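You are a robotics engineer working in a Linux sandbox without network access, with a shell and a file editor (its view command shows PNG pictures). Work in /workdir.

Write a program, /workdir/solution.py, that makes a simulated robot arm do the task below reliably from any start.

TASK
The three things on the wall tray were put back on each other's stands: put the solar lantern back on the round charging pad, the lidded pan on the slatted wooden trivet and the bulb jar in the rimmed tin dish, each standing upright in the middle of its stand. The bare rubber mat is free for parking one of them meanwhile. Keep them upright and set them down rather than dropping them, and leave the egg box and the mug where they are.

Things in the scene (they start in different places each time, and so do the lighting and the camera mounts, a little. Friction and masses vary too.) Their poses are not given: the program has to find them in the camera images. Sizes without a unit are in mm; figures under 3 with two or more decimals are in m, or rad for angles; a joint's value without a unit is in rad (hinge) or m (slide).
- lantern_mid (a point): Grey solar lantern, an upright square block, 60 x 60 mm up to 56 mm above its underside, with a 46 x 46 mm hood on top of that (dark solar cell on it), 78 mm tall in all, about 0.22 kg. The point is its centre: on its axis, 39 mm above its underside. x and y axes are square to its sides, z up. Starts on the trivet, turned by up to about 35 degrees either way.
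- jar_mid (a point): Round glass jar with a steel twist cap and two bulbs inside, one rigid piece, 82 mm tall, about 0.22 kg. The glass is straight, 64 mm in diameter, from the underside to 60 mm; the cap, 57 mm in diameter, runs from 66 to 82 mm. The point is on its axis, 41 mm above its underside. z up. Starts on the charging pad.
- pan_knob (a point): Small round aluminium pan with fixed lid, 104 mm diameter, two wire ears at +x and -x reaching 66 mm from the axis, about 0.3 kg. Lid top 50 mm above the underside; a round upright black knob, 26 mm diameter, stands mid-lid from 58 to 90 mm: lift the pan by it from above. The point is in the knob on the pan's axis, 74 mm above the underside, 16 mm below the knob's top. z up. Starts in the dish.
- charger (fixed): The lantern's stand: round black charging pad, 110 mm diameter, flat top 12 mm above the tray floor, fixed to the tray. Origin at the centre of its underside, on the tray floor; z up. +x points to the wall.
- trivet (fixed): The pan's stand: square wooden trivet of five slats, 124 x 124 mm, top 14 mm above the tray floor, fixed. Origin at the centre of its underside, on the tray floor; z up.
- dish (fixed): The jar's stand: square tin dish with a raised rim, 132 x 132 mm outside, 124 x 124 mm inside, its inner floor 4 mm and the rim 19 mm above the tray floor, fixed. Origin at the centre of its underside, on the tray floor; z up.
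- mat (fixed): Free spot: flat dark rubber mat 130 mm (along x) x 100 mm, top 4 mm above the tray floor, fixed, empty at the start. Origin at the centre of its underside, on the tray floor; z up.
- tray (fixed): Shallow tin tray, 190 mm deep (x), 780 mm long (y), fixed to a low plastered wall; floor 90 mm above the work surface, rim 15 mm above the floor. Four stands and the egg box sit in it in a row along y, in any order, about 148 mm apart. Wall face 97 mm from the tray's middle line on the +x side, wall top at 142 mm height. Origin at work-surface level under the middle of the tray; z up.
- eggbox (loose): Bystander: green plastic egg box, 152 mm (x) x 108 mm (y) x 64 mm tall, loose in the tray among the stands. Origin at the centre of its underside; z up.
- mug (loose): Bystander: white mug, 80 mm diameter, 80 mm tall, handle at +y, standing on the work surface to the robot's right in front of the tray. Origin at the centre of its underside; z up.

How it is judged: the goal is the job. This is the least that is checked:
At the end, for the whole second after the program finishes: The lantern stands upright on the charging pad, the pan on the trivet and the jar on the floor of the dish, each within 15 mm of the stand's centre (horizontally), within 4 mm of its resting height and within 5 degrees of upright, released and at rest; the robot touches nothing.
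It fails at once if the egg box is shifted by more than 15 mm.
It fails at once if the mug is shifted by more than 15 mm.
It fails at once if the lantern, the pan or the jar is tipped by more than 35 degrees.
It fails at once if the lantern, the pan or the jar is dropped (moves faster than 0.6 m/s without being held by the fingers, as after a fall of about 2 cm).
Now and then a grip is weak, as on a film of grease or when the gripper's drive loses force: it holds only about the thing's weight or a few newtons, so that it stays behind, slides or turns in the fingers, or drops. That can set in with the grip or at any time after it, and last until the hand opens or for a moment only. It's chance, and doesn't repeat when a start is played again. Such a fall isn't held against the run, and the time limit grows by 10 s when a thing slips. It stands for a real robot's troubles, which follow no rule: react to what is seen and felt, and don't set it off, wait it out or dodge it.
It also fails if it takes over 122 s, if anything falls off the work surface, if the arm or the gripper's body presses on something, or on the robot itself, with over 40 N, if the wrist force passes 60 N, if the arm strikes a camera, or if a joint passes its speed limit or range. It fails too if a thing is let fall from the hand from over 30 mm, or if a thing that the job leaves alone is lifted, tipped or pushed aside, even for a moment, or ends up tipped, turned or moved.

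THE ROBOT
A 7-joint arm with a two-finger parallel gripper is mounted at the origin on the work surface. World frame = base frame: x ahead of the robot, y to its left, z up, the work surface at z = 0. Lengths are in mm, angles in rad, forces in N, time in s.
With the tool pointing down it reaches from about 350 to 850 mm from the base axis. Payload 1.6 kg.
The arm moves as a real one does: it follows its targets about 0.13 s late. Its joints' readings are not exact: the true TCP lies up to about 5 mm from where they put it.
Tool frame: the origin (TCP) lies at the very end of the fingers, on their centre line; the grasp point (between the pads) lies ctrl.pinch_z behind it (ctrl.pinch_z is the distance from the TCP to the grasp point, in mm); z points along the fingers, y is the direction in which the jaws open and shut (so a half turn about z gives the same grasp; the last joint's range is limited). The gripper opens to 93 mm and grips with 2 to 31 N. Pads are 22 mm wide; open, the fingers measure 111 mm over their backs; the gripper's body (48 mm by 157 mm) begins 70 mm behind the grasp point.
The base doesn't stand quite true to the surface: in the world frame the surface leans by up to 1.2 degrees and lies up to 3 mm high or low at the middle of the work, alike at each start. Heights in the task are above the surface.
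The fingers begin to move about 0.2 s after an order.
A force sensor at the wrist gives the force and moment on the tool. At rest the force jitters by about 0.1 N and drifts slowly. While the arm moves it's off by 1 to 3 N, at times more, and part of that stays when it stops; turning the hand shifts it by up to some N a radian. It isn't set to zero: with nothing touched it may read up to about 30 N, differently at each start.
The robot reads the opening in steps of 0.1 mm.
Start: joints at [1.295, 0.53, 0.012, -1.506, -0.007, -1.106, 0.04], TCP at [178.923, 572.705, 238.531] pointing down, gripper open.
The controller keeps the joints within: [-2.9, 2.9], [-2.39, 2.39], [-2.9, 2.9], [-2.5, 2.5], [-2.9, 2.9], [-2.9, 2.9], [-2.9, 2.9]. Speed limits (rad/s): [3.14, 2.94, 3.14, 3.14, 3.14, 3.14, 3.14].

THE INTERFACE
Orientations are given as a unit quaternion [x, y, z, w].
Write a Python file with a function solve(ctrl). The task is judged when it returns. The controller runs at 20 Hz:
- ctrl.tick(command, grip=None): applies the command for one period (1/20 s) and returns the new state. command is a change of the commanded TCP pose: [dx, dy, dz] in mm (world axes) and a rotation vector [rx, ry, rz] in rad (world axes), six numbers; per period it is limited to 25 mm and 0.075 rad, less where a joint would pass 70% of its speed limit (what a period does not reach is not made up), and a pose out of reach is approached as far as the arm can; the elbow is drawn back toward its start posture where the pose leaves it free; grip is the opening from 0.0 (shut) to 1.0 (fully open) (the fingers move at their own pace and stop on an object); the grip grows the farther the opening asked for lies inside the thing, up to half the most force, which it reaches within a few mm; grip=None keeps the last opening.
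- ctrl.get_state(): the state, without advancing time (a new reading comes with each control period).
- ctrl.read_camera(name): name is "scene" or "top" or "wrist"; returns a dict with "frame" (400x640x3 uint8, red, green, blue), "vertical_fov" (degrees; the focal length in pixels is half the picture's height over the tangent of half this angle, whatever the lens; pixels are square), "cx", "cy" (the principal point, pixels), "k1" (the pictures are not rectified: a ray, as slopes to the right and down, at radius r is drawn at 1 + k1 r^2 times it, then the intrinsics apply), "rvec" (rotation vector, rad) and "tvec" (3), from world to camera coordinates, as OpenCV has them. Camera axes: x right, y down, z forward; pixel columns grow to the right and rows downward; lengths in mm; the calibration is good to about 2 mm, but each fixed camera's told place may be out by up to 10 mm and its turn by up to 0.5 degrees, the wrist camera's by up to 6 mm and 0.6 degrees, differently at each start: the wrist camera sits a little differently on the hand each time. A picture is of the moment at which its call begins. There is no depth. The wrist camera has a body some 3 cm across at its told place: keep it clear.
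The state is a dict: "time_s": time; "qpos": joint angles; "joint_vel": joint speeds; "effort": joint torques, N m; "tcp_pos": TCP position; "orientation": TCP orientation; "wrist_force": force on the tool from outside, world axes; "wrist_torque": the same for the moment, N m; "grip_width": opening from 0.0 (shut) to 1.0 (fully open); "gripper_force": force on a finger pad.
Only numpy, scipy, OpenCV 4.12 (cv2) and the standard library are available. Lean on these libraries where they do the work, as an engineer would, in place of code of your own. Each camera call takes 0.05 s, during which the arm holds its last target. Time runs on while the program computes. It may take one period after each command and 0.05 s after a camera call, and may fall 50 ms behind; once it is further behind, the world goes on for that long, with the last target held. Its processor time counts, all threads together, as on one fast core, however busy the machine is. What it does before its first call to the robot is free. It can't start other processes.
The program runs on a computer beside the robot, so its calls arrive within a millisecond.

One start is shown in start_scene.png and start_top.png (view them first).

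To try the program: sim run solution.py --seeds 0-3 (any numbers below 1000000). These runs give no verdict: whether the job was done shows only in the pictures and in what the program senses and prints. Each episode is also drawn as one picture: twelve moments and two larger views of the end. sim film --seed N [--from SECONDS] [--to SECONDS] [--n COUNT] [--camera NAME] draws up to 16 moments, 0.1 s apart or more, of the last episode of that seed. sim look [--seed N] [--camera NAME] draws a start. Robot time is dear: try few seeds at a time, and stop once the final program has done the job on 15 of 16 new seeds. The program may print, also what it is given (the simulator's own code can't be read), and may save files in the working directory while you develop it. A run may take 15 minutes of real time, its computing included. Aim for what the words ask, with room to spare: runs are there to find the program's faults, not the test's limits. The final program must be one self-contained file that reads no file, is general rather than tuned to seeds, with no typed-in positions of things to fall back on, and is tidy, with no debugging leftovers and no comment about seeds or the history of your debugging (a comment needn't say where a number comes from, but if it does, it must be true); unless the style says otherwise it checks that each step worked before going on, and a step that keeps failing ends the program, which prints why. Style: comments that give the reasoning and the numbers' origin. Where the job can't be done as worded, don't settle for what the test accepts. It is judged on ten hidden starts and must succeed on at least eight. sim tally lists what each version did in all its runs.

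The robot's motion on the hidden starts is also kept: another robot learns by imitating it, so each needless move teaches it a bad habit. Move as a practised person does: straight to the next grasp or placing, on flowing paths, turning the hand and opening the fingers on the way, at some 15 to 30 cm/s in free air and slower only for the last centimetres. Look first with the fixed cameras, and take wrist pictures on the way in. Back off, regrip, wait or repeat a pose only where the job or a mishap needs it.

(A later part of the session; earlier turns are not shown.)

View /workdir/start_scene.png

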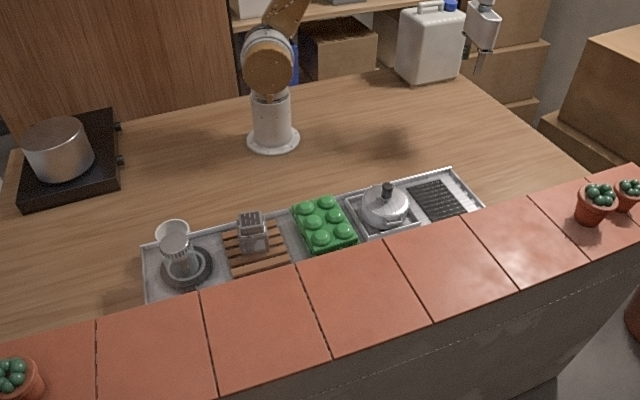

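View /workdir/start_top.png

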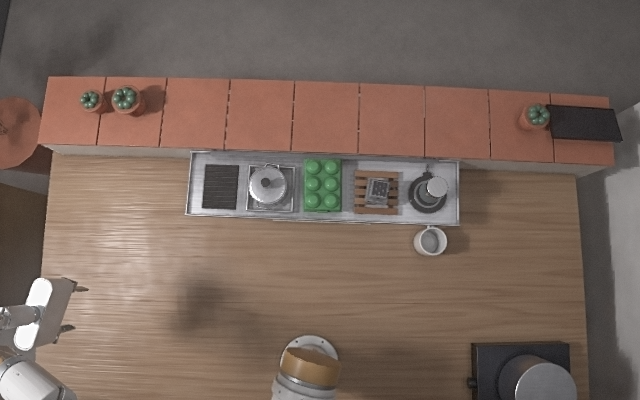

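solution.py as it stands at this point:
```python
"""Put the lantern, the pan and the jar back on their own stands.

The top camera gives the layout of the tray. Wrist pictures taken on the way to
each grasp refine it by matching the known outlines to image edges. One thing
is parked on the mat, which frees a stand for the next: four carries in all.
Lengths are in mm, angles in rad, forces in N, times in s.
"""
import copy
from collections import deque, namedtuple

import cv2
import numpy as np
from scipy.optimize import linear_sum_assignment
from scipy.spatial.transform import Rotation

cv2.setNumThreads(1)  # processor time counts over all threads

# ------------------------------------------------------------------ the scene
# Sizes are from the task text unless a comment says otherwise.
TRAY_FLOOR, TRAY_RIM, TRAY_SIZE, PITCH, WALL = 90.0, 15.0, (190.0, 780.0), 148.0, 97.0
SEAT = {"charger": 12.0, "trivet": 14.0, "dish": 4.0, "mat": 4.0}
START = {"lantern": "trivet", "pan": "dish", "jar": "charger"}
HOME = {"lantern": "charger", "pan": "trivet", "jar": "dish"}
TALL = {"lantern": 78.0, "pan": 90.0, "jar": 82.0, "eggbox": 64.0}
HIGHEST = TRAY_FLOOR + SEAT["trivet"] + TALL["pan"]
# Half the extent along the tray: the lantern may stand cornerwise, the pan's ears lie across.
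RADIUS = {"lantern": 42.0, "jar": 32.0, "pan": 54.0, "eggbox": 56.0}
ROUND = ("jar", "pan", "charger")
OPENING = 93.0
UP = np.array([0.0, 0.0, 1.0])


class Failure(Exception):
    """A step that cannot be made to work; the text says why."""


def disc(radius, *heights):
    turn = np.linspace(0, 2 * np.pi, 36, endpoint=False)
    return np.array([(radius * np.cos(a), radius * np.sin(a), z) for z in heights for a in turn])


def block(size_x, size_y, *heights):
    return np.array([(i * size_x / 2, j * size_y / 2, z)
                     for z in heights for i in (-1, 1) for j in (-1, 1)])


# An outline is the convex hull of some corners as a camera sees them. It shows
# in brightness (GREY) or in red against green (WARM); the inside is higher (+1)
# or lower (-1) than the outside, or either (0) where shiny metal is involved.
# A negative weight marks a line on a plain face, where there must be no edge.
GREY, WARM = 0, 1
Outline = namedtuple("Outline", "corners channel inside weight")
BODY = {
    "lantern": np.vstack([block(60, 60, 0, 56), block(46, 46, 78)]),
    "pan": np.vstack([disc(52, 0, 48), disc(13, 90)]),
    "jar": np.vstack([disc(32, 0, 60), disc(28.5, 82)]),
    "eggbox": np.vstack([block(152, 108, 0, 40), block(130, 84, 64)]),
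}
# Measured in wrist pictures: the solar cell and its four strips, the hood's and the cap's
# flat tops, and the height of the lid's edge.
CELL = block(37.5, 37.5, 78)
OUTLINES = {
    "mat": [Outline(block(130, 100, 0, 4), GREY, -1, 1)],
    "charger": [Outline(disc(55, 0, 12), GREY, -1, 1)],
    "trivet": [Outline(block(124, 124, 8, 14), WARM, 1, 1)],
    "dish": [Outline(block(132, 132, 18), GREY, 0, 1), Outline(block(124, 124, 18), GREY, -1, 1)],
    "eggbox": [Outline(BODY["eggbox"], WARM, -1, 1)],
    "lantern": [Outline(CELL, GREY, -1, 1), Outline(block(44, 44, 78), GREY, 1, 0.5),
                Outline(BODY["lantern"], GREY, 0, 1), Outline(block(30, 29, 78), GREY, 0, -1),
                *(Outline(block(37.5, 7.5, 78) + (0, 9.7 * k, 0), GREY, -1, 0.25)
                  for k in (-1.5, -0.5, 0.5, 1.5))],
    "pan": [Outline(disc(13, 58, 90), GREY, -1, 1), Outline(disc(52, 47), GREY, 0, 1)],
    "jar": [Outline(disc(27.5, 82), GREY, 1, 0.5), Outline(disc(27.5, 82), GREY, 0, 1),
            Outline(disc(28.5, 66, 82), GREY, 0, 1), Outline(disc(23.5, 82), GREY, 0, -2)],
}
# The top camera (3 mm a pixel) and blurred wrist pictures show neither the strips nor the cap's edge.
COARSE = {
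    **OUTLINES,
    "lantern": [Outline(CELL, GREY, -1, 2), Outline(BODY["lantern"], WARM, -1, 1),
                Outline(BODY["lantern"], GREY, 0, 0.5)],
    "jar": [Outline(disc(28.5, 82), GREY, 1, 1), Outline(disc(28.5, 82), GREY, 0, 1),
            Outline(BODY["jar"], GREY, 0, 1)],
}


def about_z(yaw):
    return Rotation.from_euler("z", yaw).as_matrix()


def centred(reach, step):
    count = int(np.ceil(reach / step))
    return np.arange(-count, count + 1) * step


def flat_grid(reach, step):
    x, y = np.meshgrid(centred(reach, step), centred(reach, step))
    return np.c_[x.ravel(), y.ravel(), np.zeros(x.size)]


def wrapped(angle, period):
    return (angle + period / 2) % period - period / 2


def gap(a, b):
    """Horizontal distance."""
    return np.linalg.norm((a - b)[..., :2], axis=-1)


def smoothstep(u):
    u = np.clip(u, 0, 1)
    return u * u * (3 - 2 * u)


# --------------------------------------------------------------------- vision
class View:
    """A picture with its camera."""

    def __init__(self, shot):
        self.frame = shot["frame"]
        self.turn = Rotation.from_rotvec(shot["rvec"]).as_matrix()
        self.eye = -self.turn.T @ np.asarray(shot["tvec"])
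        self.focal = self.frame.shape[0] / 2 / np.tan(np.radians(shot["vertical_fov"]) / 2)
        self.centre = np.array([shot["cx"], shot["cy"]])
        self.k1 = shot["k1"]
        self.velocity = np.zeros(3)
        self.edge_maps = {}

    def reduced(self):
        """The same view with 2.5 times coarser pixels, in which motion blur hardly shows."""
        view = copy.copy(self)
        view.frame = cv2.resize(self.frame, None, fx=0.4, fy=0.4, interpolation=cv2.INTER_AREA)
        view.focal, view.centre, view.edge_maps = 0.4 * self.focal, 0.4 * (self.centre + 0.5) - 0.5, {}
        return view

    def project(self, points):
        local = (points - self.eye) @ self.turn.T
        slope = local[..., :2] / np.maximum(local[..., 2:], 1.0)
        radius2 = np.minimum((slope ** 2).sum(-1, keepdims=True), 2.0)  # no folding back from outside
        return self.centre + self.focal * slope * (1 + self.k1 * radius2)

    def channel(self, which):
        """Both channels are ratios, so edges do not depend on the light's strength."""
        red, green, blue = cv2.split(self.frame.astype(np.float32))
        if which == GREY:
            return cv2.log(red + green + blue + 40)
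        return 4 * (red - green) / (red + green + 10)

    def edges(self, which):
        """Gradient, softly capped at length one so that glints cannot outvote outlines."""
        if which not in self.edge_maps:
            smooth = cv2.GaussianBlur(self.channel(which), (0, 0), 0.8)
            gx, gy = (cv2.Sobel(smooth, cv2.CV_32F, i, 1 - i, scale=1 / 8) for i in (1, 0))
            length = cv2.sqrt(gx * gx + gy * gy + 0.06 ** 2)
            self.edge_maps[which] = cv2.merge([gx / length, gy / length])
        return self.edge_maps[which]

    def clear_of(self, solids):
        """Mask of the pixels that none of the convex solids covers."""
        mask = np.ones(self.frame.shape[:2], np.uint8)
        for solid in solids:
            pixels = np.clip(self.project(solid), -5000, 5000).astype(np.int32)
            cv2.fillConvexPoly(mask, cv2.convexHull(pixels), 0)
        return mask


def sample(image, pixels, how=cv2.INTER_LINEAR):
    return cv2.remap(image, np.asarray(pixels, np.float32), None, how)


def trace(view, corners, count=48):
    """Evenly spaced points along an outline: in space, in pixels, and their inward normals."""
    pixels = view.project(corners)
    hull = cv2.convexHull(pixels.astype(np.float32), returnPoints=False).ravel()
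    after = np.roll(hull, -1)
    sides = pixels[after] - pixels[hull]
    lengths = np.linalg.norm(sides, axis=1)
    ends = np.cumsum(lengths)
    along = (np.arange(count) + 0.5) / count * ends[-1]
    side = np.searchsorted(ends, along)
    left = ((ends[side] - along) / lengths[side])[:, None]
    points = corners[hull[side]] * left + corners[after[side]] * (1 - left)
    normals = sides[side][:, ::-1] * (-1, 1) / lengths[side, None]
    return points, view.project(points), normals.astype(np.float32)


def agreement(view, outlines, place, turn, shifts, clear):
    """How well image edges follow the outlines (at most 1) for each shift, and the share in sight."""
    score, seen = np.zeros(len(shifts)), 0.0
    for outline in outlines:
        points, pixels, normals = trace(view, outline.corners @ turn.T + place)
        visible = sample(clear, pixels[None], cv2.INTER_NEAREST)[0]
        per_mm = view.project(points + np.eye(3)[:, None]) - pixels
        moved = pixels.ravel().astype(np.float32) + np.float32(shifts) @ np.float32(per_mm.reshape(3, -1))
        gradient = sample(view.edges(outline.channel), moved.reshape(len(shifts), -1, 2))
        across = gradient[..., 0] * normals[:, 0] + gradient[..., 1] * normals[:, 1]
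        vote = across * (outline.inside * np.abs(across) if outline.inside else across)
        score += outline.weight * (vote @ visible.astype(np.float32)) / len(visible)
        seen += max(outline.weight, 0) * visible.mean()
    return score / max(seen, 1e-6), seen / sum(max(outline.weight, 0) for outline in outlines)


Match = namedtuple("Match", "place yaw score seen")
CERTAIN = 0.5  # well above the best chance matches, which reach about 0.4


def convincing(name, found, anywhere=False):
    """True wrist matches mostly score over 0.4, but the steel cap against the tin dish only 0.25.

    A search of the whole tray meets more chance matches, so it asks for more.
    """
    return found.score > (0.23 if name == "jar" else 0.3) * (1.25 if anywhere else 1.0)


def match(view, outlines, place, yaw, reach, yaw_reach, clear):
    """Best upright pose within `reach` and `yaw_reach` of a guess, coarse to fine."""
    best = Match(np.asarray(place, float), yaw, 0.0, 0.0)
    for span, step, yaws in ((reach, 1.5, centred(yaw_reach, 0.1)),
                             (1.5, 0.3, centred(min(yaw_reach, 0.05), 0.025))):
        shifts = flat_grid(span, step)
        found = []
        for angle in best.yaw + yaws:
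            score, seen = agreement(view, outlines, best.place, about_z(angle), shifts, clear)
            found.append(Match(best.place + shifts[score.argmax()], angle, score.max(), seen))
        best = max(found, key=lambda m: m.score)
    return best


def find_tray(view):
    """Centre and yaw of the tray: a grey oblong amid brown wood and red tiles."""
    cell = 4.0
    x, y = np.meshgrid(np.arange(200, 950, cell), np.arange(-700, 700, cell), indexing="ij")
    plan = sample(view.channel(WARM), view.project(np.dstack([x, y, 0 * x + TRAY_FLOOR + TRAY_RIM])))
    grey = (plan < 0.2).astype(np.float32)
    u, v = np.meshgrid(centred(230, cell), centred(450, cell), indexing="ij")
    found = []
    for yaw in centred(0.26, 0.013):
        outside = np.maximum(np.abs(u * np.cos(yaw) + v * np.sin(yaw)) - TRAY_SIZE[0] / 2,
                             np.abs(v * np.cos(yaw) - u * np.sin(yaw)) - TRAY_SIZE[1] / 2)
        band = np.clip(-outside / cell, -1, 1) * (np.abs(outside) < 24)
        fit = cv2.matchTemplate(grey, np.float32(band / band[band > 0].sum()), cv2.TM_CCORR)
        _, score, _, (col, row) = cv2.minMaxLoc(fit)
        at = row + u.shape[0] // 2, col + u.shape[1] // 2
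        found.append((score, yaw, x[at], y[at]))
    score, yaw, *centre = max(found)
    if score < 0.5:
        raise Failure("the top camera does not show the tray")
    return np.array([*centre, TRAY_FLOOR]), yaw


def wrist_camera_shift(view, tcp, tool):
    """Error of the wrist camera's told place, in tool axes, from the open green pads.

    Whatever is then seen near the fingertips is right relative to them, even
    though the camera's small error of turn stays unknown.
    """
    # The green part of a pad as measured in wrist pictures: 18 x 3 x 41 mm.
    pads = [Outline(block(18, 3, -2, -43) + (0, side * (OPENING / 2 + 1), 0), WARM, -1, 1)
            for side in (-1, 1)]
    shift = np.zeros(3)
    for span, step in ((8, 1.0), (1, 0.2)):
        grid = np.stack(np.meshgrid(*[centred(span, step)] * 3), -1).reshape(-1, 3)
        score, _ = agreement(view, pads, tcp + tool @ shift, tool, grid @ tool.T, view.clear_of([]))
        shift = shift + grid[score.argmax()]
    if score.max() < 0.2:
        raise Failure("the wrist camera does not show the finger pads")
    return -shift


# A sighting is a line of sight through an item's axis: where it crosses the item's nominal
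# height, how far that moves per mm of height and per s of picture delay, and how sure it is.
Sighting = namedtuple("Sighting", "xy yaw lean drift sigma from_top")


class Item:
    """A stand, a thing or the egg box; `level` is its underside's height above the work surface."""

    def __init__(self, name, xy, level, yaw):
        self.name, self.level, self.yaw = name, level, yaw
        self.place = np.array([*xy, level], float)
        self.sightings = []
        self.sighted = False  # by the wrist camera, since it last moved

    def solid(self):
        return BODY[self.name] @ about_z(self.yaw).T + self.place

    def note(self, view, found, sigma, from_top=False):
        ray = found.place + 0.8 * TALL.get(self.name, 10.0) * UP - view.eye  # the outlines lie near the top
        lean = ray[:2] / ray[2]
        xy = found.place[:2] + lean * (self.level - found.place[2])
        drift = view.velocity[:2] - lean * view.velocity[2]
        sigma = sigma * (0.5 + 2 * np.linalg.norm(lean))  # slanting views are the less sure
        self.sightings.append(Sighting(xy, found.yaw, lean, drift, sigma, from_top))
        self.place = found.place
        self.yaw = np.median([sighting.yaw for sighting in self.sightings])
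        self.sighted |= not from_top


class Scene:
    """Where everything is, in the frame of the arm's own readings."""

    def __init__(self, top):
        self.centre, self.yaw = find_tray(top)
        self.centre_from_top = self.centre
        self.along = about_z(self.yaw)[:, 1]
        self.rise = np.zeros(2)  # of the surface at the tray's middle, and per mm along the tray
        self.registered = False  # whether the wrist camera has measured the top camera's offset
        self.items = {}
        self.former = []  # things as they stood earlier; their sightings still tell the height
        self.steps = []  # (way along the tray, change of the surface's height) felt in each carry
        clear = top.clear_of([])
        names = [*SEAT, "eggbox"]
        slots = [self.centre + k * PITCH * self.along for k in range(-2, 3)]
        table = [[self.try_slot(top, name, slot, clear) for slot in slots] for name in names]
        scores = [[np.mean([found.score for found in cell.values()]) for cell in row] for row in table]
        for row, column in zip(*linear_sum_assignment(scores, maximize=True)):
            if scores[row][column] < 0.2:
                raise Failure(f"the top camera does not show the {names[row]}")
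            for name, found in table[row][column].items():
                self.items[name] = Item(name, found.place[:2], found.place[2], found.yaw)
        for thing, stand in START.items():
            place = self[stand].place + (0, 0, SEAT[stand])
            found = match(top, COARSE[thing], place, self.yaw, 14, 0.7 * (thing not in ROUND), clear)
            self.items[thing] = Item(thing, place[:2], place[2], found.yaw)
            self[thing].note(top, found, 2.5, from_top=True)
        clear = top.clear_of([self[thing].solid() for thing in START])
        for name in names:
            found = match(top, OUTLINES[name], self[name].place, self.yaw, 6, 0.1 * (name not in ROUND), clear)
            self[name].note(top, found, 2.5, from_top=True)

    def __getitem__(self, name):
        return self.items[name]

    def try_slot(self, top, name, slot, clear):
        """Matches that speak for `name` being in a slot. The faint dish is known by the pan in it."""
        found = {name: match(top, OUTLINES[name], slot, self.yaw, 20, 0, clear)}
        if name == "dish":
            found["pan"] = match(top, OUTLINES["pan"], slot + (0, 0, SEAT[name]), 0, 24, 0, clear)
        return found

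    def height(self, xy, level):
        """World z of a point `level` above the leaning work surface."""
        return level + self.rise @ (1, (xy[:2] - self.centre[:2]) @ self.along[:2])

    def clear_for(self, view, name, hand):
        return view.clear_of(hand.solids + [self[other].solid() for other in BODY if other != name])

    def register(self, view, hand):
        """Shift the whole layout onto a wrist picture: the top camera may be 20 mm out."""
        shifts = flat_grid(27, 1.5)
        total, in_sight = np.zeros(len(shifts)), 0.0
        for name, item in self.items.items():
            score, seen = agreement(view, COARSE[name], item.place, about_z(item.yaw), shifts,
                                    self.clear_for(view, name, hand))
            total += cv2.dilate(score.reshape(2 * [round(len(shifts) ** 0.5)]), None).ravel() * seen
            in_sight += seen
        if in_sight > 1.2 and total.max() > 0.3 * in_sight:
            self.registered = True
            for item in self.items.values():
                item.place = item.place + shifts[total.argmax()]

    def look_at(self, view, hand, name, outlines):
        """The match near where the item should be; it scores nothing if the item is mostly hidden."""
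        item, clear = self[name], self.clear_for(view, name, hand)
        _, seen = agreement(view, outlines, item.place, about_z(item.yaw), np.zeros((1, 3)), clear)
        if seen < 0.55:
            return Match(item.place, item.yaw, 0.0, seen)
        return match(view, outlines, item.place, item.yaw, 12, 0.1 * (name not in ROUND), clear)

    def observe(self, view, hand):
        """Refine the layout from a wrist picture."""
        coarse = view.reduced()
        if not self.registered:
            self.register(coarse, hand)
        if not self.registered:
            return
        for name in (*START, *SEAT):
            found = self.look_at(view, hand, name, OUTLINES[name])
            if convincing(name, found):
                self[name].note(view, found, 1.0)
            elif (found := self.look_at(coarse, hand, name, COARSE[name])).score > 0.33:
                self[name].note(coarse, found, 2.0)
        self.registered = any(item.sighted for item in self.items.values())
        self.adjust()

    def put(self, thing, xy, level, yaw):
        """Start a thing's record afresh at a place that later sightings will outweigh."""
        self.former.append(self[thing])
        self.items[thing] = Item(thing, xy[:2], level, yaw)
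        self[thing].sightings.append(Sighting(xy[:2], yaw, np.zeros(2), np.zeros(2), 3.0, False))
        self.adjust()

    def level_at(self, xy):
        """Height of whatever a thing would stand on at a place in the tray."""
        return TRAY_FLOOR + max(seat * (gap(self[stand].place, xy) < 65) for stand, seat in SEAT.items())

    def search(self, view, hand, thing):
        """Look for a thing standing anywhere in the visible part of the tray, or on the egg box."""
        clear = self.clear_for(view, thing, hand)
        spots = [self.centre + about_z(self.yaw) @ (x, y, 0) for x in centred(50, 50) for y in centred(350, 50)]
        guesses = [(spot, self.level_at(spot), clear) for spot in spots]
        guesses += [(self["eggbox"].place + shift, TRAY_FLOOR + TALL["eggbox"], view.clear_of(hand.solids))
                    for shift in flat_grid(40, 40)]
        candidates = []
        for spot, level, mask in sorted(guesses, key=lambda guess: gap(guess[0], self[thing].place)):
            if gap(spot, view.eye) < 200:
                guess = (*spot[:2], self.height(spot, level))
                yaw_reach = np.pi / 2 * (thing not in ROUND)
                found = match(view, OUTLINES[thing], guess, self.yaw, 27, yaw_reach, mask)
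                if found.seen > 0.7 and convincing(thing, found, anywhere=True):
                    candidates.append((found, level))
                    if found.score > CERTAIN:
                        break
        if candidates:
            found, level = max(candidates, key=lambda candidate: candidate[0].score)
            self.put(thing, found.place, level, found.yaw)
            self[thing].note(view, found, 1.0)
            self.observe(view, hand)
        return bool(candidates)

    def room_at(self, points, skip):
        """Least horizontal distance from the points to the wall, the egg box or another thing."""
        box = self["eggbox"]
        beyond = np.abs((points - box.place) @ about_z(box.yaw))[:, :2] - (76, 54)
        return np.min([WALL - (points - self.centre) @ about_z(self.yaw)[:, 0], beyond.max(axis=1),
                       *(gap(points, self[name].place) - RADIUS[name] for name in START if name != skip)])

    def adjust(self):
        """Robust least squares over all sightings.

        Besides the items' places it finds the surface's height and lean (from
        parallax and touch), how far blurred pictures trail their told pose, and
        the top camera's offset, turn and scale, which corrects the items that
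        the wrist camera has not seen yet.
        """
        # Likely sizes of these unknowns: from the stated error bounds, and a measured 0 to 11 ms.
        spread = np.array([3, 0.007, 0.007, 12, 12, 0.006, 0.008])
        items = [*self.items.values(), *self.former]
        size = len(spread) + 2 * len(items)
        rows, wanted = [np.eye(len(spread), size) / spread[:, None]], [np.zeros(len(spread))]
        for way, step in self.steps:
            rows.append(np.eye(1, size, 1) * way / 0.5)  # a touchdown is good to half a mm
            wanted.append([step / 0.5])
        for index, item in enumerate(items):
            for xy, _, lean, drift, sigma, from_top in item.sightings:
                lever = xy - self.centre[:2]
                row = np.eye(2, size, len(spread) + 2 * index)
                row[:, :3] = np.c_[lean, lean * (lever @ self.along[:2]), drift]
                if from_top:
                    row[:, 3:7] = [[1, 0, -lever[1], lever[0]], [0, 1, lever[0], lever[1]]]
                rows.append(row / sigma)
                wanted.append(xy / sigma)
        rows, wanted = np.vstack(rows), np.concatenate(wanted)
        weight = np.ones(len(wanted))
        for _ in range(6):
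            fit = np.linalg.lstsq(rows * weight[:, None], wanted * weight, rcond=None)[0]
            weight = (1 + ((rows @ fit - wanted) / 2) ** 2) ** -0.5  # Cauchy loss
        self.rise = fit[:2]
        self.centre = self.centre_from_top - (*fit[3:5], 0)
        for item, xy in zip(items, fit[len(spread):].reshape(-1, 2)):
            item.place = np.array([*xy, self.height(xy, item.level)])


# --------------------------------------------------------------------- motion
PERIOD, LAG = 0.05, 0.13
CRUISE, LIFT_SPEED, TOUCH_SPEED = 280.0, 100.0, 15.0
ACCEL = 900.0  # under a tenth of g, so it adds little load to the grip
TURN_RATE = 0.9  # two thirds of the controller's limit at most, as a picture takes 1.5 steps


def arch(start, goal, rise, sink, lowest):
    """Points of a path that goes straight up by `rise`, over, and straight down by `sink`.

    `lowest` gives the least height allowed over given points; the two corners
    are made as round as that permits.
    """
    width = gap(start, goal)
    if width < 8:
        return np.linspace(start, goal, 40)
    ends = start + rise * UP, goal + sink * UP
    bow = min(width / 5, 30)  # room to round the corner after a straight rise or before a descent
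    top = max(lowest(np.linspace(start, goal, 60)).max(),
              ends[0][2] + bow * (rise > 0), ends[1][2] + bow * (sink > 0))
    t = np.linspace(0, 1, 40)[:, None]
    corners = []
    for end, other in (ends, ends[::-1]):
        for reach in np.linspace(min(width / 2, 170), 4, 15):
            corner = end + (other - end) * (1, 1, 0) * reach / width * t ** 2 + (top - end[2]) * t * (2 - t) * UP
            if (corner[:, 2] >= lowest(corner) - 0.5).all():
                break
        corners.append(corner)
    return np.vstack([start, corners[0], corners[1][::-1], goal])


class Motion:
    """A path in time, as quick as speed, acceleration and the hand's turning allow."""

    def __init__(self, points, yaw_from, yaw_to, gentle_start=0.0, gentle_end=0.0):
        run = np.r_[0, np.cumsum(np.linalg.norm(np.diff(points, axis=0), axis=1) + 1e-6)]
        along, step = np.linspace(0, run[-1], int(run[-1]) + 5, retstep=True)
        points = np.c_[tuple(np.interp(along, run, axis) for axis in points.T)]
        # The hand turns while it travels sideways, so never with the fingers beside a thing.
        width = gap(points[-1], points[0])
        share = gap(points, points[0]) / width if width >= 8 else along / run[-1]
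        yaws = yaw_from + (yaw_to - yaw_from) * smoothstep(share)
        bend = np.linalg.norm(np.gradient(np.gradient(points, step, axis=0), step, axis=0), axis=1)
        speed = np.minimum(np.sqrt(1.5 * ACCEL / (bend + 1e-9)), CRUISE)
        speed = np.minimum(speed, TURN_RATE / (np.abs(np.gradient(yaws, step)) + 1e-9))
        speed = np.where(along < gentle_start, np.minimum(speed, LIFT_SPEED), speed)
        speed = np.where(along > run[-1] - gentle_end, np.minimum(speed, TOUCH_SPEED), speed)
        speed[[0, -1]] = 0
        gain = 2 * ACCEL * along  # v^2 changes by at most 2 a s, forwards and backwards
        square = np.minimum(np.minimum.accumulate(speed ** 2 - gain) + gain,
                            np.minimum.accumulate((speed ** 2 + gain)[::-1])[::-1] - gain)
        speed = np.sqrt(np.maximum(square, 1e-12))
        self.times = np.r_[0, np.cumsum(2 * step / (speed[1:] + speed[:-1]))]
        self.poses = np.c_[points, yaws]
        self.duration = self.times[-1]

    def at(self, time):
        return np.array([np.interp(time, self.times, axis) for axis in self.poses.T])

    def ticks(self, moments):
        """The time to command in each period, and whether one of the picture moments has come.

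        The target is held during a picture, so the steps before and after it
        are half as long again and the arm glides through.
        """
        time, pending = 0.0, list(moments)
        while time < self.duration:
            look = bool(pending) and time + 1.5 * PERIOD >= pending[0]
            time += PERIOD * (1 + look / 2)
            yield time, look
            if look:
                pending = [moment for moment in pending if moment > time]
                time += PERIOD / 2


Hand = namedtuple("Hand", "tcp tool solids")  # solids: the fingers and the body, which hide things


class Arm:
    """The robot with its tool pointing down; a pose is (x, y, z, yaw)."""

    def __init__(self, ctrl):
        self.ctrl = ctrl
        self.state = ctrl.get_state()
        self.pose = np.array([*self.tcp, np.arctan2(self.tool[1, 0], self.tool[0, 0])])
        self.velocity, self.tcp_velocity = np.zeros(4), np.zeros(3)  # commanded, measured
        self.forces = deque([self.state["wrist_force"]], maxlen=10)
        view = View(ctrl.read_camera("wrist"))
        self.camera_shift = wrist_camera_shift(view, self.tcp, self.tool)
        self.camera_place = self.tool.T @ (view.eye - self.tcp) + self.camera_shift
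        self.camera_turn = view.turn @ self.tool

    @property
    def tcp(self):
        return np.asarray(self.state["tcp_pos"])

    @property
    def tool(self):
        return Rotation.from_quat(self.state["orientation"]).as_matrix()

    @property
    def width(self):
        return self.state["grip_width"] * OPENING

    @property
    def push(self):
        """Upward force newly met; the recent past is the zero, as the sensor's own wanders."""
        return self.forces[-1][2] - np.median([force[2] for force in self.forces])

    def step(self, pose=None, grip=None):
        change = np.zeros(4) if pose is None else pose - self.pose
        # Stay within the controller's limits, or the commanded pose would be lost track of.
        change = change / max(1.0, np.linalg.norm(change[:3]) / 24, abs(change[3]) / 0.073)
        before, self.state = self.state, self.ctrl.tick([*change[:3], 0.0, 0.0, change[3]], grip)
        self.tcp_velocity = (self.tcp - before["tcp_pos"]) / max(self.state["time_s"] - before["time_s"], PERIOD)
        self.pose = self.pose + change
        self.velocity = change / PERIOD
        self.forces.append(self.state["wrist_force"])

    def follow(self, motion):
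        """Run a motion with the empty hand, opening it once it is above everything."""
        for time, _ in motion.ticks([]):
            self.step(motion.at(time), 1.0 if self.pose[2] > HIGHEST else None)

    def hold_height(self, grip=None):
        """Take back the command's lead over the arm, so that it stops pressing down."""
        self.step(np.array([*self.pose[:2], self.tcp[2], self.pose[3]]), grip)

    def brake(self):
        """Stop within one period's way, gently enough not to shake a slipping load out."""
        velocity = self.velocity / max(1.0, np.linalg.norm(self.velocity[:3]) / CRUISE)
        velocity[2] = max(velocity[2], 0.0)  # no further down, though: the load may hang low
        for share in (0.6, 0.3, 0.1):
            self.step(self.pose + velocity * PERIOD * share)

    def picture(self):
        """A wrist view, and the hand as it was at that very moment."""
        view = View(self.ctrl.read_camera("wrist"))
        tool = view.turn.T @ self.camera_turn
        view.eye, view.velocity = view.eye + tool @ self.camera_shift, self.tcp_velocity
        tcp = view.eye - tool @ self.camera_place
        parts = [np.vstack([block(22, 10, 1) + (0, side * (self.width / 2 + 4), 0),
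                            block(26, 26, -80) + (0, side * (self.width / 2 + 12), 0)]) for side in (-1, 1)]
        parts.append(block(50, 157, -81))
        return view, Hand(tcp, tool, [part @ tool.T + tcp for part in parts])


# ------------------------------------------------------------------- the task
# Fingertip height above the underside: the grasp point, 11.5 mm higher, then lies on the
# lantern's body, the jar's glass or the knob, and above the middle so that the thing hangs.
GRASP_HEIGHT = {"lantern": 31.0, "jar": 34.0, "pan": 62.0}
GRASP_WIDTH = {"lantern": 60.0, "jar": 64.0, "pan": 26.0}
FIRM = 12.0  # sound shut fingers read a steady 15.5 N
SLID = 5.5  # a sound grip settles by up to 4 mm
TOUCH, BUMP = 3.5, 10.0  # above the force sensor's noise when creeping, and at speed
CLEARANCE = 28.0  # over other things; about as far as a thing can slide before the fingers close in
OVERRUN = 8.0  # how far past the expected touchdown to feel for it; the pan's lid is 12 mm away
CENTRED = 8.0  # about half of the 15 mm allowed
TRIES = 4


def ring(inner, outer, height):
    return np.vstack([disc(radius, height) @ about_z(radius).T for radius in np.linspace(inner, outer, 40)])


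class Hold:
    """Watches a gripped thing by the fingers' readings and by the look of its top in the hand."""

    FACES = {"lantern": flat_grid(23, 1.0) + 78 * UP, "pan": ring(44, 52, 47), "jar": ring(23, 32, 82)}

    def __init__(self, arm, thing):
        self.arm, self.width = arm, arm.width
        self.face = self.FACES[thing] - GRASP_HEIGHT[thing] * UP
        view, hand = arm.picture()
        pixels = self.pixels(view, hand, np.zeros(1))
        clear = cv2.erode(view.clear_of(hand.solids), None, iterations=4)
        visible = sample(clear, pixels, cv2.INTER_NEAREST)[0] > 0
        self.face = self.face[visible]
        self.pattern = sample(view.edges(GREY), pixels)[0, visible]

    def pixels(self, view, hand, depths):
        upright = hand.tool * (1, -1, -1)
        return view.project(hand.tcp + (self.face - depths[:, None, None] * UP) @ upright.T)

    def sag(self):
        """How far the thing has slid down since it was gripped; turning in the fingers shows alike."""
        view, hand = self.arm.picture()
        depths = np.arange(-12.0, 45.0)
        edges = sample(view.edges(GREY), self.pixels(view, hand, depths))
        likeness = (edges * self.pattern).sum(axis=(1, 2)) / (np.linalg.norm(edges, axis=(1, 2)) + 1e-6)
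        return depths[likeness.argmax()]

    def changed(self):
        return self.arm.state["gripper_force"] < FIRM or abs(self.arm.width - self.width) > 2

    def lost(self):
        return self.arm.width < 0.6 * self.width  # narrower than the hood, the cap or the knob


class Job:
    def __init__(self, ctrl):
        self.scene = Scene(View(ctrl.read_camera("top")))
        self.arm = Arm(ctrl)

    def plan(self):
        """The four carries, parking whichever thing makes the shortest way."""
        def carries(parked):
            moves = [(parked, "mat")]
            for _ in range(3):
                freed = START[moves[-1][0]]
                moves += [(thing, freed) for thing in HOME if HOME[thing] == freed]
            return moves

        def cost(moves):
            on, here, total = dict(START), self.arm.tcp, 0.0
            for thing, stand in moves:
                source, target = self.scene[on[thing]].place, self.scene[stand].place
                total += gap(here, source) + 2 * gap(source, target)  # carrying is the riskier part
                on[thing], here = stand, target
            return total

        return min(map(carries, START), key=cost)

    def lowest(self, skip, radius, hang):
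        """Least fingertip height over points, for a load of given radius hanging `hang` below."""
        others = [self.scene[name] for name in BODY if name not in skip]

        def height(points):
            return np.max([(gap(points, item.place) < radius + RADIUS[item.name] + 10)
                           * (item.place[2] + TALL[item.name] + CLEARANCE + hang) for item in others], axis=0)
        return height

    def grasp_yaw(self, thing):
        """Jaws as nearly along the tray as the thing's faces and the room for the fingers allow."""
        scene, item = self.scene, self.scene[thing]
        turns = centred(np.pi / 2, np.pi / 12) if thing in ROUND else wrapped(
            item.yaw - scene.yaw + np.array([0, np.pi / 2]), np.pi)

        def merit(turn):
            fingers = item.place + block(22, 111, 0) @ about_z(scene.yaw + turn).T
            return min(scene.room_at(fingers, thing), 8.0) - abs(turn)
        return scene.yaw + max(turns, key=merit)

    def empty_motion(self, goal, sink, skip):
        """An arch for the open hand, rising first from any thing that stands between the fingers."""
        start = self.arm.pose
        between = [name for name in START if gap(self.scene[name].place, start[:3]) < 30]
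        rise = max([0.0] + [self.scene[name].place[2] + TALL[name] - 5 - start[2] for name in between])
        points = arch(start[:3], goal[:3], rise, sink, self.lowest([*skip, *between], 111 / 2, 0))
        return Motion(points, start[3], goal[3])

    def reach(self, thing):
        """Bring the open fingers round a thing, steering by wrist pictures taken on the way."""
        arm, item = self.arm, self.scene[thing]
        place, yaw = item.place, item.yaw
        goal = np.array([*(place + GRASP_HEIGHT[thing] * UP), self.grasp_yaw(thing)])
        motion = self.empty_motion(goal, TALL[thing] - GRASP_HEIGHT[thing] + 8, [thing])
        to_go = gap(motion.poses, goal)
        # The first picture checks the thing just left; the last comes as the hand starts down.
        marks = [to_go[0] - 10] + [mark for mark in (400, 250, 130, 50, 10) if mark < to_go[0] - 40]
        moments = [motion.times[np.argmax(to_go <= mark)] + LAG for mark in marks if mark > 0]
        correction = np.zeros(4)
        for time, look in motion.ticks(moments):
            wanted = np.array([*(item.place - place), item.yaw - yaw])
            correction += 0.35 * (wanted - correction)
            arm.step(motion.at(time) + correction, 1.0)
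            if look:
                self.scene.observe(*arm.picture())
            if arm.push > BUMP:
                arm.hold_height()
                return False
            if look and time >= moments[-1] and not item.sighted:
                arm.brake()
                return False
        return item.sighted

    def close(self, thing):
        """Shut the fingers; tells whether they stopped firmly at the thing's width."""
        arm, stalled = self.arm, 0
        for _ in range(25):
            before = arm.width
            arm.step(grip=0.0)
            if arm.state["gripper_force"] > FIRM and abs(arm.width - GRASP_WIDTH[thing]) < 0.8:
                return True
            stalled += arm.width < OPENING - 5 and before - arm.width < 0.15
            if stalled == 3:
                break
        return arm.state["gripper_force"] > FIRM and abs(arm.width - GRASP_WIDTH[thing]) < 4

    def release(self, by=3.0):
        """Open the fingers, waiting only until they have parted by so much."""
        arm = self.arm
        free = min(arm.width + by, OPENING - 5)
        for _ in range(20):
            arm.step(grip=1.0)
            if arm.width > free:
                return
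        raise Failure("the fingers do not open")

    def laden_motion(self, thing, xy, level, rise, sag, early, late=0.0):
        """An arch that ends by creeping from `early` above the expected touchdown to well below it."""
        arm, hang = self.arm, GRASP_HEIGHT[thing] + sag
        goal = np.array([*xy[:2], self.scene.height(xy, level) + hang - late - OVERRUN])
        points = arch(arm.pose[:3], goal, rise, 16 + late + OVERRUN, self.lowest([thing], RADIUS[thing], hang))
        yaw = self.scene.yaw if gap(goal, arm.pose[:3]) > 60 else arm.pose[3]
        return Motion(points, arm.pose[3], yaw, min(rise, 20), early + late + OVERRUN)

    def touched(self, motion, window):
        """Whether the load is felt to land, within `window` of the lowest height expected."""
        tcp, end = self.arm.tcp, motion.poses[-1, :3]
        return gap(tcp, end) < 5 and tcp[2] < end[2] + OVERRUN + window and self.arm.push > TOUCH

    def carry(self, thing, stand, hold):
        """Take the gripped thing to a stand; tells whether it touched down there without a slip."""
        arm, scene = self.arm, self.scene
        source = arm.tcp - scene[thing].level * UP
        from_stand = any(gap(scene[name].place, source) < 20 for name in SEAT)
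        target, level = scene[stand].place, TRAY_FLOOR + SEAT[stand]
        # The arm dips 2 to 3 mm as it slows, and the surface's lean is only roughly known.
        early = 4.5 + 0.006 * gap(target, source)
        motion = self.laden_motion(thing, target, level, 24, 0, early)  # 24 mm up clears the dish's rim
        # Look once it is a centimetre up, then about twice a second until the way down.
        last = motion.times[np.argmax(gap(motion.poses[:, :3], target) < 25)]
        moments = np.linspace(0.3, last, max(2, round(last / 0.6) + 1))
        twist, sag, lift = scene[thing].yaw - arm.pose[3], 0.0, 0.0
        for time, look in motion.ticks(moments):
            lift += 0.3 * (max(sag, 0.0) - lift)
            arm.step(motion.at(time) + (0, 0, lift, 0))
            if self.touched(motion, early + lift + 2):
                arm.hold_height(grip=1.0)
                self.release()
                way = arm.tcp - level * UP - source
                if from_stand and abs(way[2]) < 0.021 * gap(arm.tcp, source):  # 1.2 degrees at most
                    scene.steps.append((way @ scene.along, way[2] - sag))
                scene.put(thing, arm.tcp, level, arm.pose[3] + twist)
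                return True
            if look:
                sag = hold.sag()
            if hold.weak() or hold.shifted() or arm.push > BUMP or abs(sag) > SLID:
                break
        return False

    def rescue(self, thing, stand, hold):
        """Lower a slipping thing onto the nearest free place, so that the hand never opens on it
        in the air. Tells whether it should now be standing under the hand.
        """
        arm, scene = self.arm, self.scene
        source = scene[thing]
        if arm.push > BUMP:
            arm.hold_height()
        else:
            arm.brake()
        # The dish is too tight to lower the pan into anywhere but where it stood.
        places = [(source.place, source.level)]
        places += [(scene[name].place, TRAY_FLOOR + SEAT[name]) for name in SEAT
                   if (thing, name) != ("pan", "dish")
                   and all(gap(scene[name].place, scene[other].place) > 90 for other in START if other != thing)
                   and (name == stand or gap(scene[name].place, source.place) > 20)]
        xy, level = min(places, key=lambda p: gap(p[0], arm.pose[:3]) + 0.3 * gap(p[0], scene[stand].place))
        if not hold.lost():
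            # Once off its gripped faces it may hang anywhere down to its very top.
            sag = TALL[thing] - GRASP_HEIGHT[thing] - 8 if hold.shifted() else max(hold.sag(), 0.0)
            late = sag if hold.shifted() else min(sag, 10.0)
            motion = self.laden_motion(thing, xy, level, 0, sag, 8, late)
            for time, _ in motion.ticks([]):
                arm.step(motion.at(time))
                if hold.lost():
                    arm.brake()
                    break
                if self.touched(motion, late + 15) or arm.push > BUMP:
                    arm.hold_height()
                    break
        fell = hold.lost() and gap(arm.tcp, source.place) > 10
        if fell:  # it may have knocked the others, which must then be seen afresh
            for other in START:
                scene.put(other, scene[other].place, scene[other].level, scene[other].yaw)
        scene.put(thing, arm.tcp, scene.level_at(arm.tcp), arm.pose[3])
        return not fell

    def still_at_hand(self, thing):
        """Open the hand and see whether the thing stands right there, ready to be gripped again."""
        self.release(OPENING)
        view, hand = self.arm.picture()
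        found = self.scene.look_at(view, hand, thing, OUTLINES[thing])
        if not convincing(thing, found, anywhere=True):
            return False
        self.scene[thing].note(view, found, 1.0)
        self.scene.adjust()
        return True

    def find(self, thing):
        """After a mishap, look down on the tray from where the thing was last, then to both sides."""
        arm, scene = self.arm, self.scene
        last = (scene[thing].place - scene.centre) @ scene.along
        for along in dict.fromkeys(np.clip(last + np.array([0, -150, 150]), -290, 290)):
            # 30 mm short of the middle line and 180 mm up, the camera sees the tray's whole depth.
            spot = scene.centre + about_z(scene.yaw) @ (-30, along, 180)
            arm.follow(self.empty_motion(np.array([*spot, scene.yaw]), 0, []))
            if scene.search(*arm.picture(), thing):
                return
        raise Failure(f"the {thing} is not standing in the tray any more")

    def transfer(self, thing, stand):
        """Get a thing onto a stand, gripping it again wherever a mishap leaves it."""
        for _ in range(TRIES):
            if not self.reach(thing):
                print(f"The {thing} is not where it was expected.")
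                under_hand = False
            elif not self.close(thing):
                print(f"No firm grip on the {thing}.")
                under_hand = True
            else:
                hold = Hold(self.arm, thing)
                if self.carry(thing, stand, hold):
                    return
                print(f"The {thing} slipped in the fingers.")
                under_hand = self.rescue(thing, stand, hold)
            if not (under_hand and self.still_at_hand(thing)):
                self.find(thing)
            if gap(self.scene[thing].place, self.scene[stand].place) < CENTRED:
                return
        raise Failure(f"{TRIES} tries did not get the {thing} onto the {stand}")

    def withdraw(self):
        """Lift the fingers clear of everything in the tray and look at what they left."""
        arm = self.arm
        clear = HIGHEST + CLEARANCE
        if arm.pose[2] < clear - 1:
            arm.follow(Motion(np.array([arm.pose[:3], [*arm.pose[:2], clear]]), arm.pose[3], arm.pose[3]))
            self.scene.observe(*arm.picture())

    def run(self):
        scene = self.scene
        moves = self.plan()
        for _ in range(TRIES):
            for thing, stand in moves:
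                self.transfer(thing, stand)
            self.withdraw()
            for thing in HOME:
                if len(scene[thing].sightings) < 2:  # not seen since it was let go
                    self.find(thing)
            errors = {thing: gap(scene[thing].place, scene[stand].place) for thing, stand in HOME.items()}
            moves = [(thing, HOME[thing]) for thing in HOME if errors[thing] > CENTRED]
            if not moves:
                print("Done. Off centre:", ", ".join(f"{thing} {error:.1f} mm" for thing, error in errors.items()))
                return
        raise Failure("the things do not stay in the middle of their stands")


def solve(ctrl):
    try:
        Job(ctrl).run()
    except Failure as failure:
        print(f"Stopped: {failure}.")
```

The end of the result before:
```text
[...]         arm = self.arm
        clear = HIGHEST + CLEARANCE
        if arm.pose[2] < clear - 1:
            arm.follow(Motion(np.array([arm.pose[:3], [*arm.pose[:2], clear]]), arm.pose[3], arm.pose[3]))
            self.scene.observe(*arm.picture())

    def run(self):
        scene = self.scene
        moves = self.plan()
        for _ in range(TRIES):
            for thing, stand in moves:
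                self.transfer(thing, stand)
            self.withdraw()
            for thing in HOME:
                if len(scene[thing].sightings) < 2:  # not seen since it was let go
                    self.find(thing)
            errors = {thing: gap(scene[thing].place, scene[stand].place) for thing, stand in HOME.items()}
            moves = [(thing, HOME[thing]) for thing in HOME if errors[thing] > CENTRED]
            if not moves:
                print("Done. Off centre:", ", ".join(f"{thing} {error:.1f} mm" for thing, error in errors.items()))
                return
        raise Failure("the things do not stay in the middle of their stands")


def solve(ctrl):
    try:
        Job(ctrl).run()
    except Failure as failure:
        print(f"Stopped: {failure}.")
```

```bash
cd /workdir; python3 - <<'E'
s=open('solution.py').read()
def rep(a,b):
    global s
    assert a in s,a
    s=s.replace(a,b)
def cut(a,b,new):
    global s
    i=s.index(a);j=s.index(b,i);s=s[:i]+new+s[j:]
cut("    def changed(","    def lost(",'''    def weak(self):
        return self.arm.state["gripper_force"] < FIRM

    def shifted(self):
        return abs(self.arm.width - self.width) > 2

''')
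rep("else along / run[-1]","else 2 * along / run[-1]")
rep("        if arm.push > BUMP:\n            arm.hold_height()\n        else:","        bumped = arm.push > BUMP\n        if bumped:\n            arm.hold_height()\n        else:")
rep("        if not hold.lost():\n","        landed = bumped and gap(arm.tcp, xy) < 5\n        if not (landed or hold.lost()):\n")
rep("if len(scene[thing].sightings) < 2:  # not seen since it was let go","if not scene[thing].sighted:")
rep("            elif not self.close(thing):","            elif self.off_centre(thing, stand) < CENTRED:\n                return\n            elif not self.close(thing):")
rep("if gap(self.scene[thing].place, self.scene[stand].place) < CENTRED","if self.off_centre(thing, stand) < CENTRED")
rep("{thing: gap(scene[thing].place, scene[stand].place) for","{thing: self.off_centre(thing, stand) for")
rep("    def transfer(","    def off_centre(self, thing, stand):\n        return gap(self.scene[thing].place, self.scene[stand].place)\n\n    def transfer(")
rep('''        raise Failure("the wrist camera does not show the finger pads")\n''','''        print("The finger pads are not recognised; using the wrist camera's told place.")\n        return np.zeros(3)\n''')
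rep("BODY = {","# Whole solids, for silhouettes and for what they hide; the egg box's domed top is a rough guess.\nBODY = {")
rep("disc(52, 0, 48)","disc(52, 0, 47)")
rep("# Measured in wrist pictures: the solar cell and its four strips, the hood's and the cap's\n# flat tops, and the height of the lid's edge.","# Estimated from wrist pictures: the solar cell and its four strips, the hood's and the cap's\n# flat tops, the slats' thickness, and the heights of the lid's edge and the dish's rolled rim.")
rep("# a sound grip settles by up to 4 mm","# a smaller slide is just allowed for when setting down")
rep("# two thirds of the controller's limit at most, as a picture takes 1.5 steps","# keeps even the longer steps around a picture under the 0.075 rad limit")
rep("PERIOD, LAG = 0.05, 0.13\nCRUISE, LIFT_SPEED, TOUCH_SPEED = 280.0, 100.0, 15.0\n","""PERIOD, LAG = 0.05, 0.13
CRUISE = 280.0
LIFT_SPEED = 100.0  # slow enough to see a thing stay behind before the hand moves sideways
TOUCH_SPEED = 15.0  # contact is stiff: a millimetre of overshoot gives some 20 N
""")
rep("        parts = [np.vstack([block(22","        # The fingers thicken toward the body, which begins 81 mm behind their tips.\n        parts = [np.vstack([block(22")
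rep("        arm, stalled = self.arm, 0\n","        arm, stalled = self.arm, 0\n")
rep("        turns = centred(np.pi / 2, np.pi / 12) if thing in ROUND else wrapped(\n            item.yaw - scene.yaw + np.array([0, np.pi / 2]), np.pi)\n","        if thing in ROUND:\n            turns = centred(np.pi / 2, np.pi / 12)\n        else:\n            turns = wrapped(item.yaw - scene.yaw + np.array([0, np.pi / 2]), np.pi)\n")
open('solution.py','w').write(s)
E
cat > t9.py <<'E'
import glob,pickle,itertools,solution as S
from solution import *
la=S.linear_sum_assignment
def l2(sc,maximize):
    sc=np.array(sc);r=la(sc,maximize=True);t=sorted(sc[range(5),p].sum() for p in itertools.permutations(range(5)))
    print(sc[r].round(2),'margin %.2f'%(t[-1]-t[-2]),end=' ');return r
S.linear_sum_assignment=l2
mm=cv2.minMaxLoc;M=[]
cv2.minMaxLoc=lambda f:(M.append(f.max()),mm(f))[1]
for f in sorted(glob.glob('d/run*')):
    L,P,E=pickle.load(open(f,'rb'));M.clear();sc=Scene(View(P[0][2]));print('tray %.2f'%max(M),sc.centre[:2],round(sc.yaw,2),[round(gap(sc[t].place,sc[s].place)) for t,s in START.items()])
E
python3 t9.py; cat solution.py tail.py > dev.py; sim run dev.py --seeds 23 | grep -v drawn
```

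```text
[0.72 0.52 0.62 0.92 0.76] margin 0.79 tray 0.94 [496. -40.] -0.03 [3, 3, 8]
[0.82 0.57 0.58 0.93 0.77] margin 0.70 tray 0.93 [560. -24.] -0.08 [10, 7, 6]
[0.83 0.53 0.56 0.84 0.8 ] margin 0.38 tray 0.90 [552.   0.] 0.08 [1, 4, 9]
[0.59 0.47 0.58 0.91 0.82] margin 0.53 tray 0.91 [524.  24.] -0.09 [9, 1, 1]
[0.79 0.55 0.63 0.92 0.57] margin 0.67 tray 0.95 [516. -20.] 0.04 [10, 6, 3]
[0.81 0.59 0.64 0.95 0.78] margin 0.68 tray 0.89 [544.   4.] -0.09 [7, 6, 6]
[0.85 0.6  0.63 0.93 0.81] margin 0.60 tray 0.90 [504. -28.] 0.01 [4, 6, 9]
[0.71 0.55 0.56 0.93 0.78] margin 0.71 tray 0.90 [544. -20.] -0.03 [1, 7, 7]
[0.84 0.62 0.55 0.91 0.77] margin 0.75 tray 0.85 [552. -20.] -0.04 [10, 5, 13]
[0.66 0.62 0.59 0.94 0.73] margin 0.65 tray 0.91 [516. -12.] 0.01 [4, 4, 5]
[0.78 0.47 0.59 0.91 0.74] margin 0.55 tray 0.95 [544.  32.] -0.09 [14, 4, 7]
[0.7  0.56 0.55 0.92 0.82] margin 0.70 tray 0.88 [548.  24.] -0.05 [10, 10, 10]
[0.79 0.62 0.58 0.94 0.76] margin 0.69 tray 0.97 [496.   0.] -0.09 [2, 7, 8]
[0.83 0.57 0.55 0.95 0.81] margin 0.74 tray 0.91 [512.   4.] 0.0 [3, 7, 8]
[0.66 0.65 0.56 0.94 0.82] margin 0.71 tray 0.89 [520. -28.] 0.03 [8, 2, 5]
[0.56 0.67 0.57 0.93 0.81] margin 0.63 tray 0.89 [524.  52.] 0.09 [7, 6, 1]
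[0.82 0.6  0.68 0.95 0.83] margin 0.80 tray 0.89 [540.  32.] -0.05 [8, 5, 10]
[0.65 0.62 0.63 0.94 0.8 ] margin 0.71 tray 0.87 [524.  32.] 0.05 [9, 4, 5]
[0.72 0.55 0.58 0.94 0.66] margin 0.46 tray 0.94 [516.  44.] -0.08 [11, 3, 8]
[0.73 0.55 0.58 0.95 0.73] margin 0.66 tray 0.93 [552.   0.] -0.09 [8, 2, 4]
[0.66 0.56 0.55 0.93 0.7 ] margin 0.67 tray 0.72 [564.  32.] -0.06 [7, 6, 10]
[0.65 0.6  0.58 0.93 0.74] margin 0.74 tray 0.91 [528. -16.] -0.03 [7, 1, 11]
[0.66 0.62 0.64 0.95 0.74] margin 0.78 tray 0.86 [548. -16.] -0.1 [3, 3, 10]
[0.63 0.55 0.61 0.94 0.82] margin 0.60 tray 0.91 [528. -16.] -0.04 [9, 2, 5]
[0.8  0.51 0.53 0.94 0.74] margin 0.63 tray 0.88 [528. -12.] -0.08 [7, 3, 6]
[0.85 0.67 0.63 0.95 0.62] margin 0.60 tray 0.84 [548.  44.] -0.09 [6, 6, 11]
[0.67 0.64 0.66 0.93 0.77] margin 0.74 tray 0.94 [532.  44.] -0.08 [4, 6, 7]
[0.68 0.45 0.58 0.88 0.7 ] margin 0.65 tray 0.90 [568. -12.] 0.05 [8, 2, 5]
[0.65 0.43 0.55 0.92 0.52] margin 0.51 tray 0.90 [560.  20.] -0.09 [6, 3, 3]
seed 23: ran (21.75 s, 0.1 s of it while the program computed)
  peaks (forces smoothed over 0.04 s; joint_speed as a share of its limit): {'wrist_N': 17.03, 'joint_speed': 0.2}
  printed:
    Done. Off centre: lantern 1.0 mm, pan 2.2 mm, jar 1.2 mm
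    rise [-0.1  5. ] {'lantern': (array([-0.6, -0.8]), 5), 'pan': (array([2.1, 0.6]), 2), 'jar': (array([-0.7, -1. ]), 5)}
    5.00 touch -0.2 14N | 9.70 touch 2.0 17N | 14.75 touch 1.3 13N | 19.60 touch 0.4 23N
    d/run451741.pkl
1 run
```

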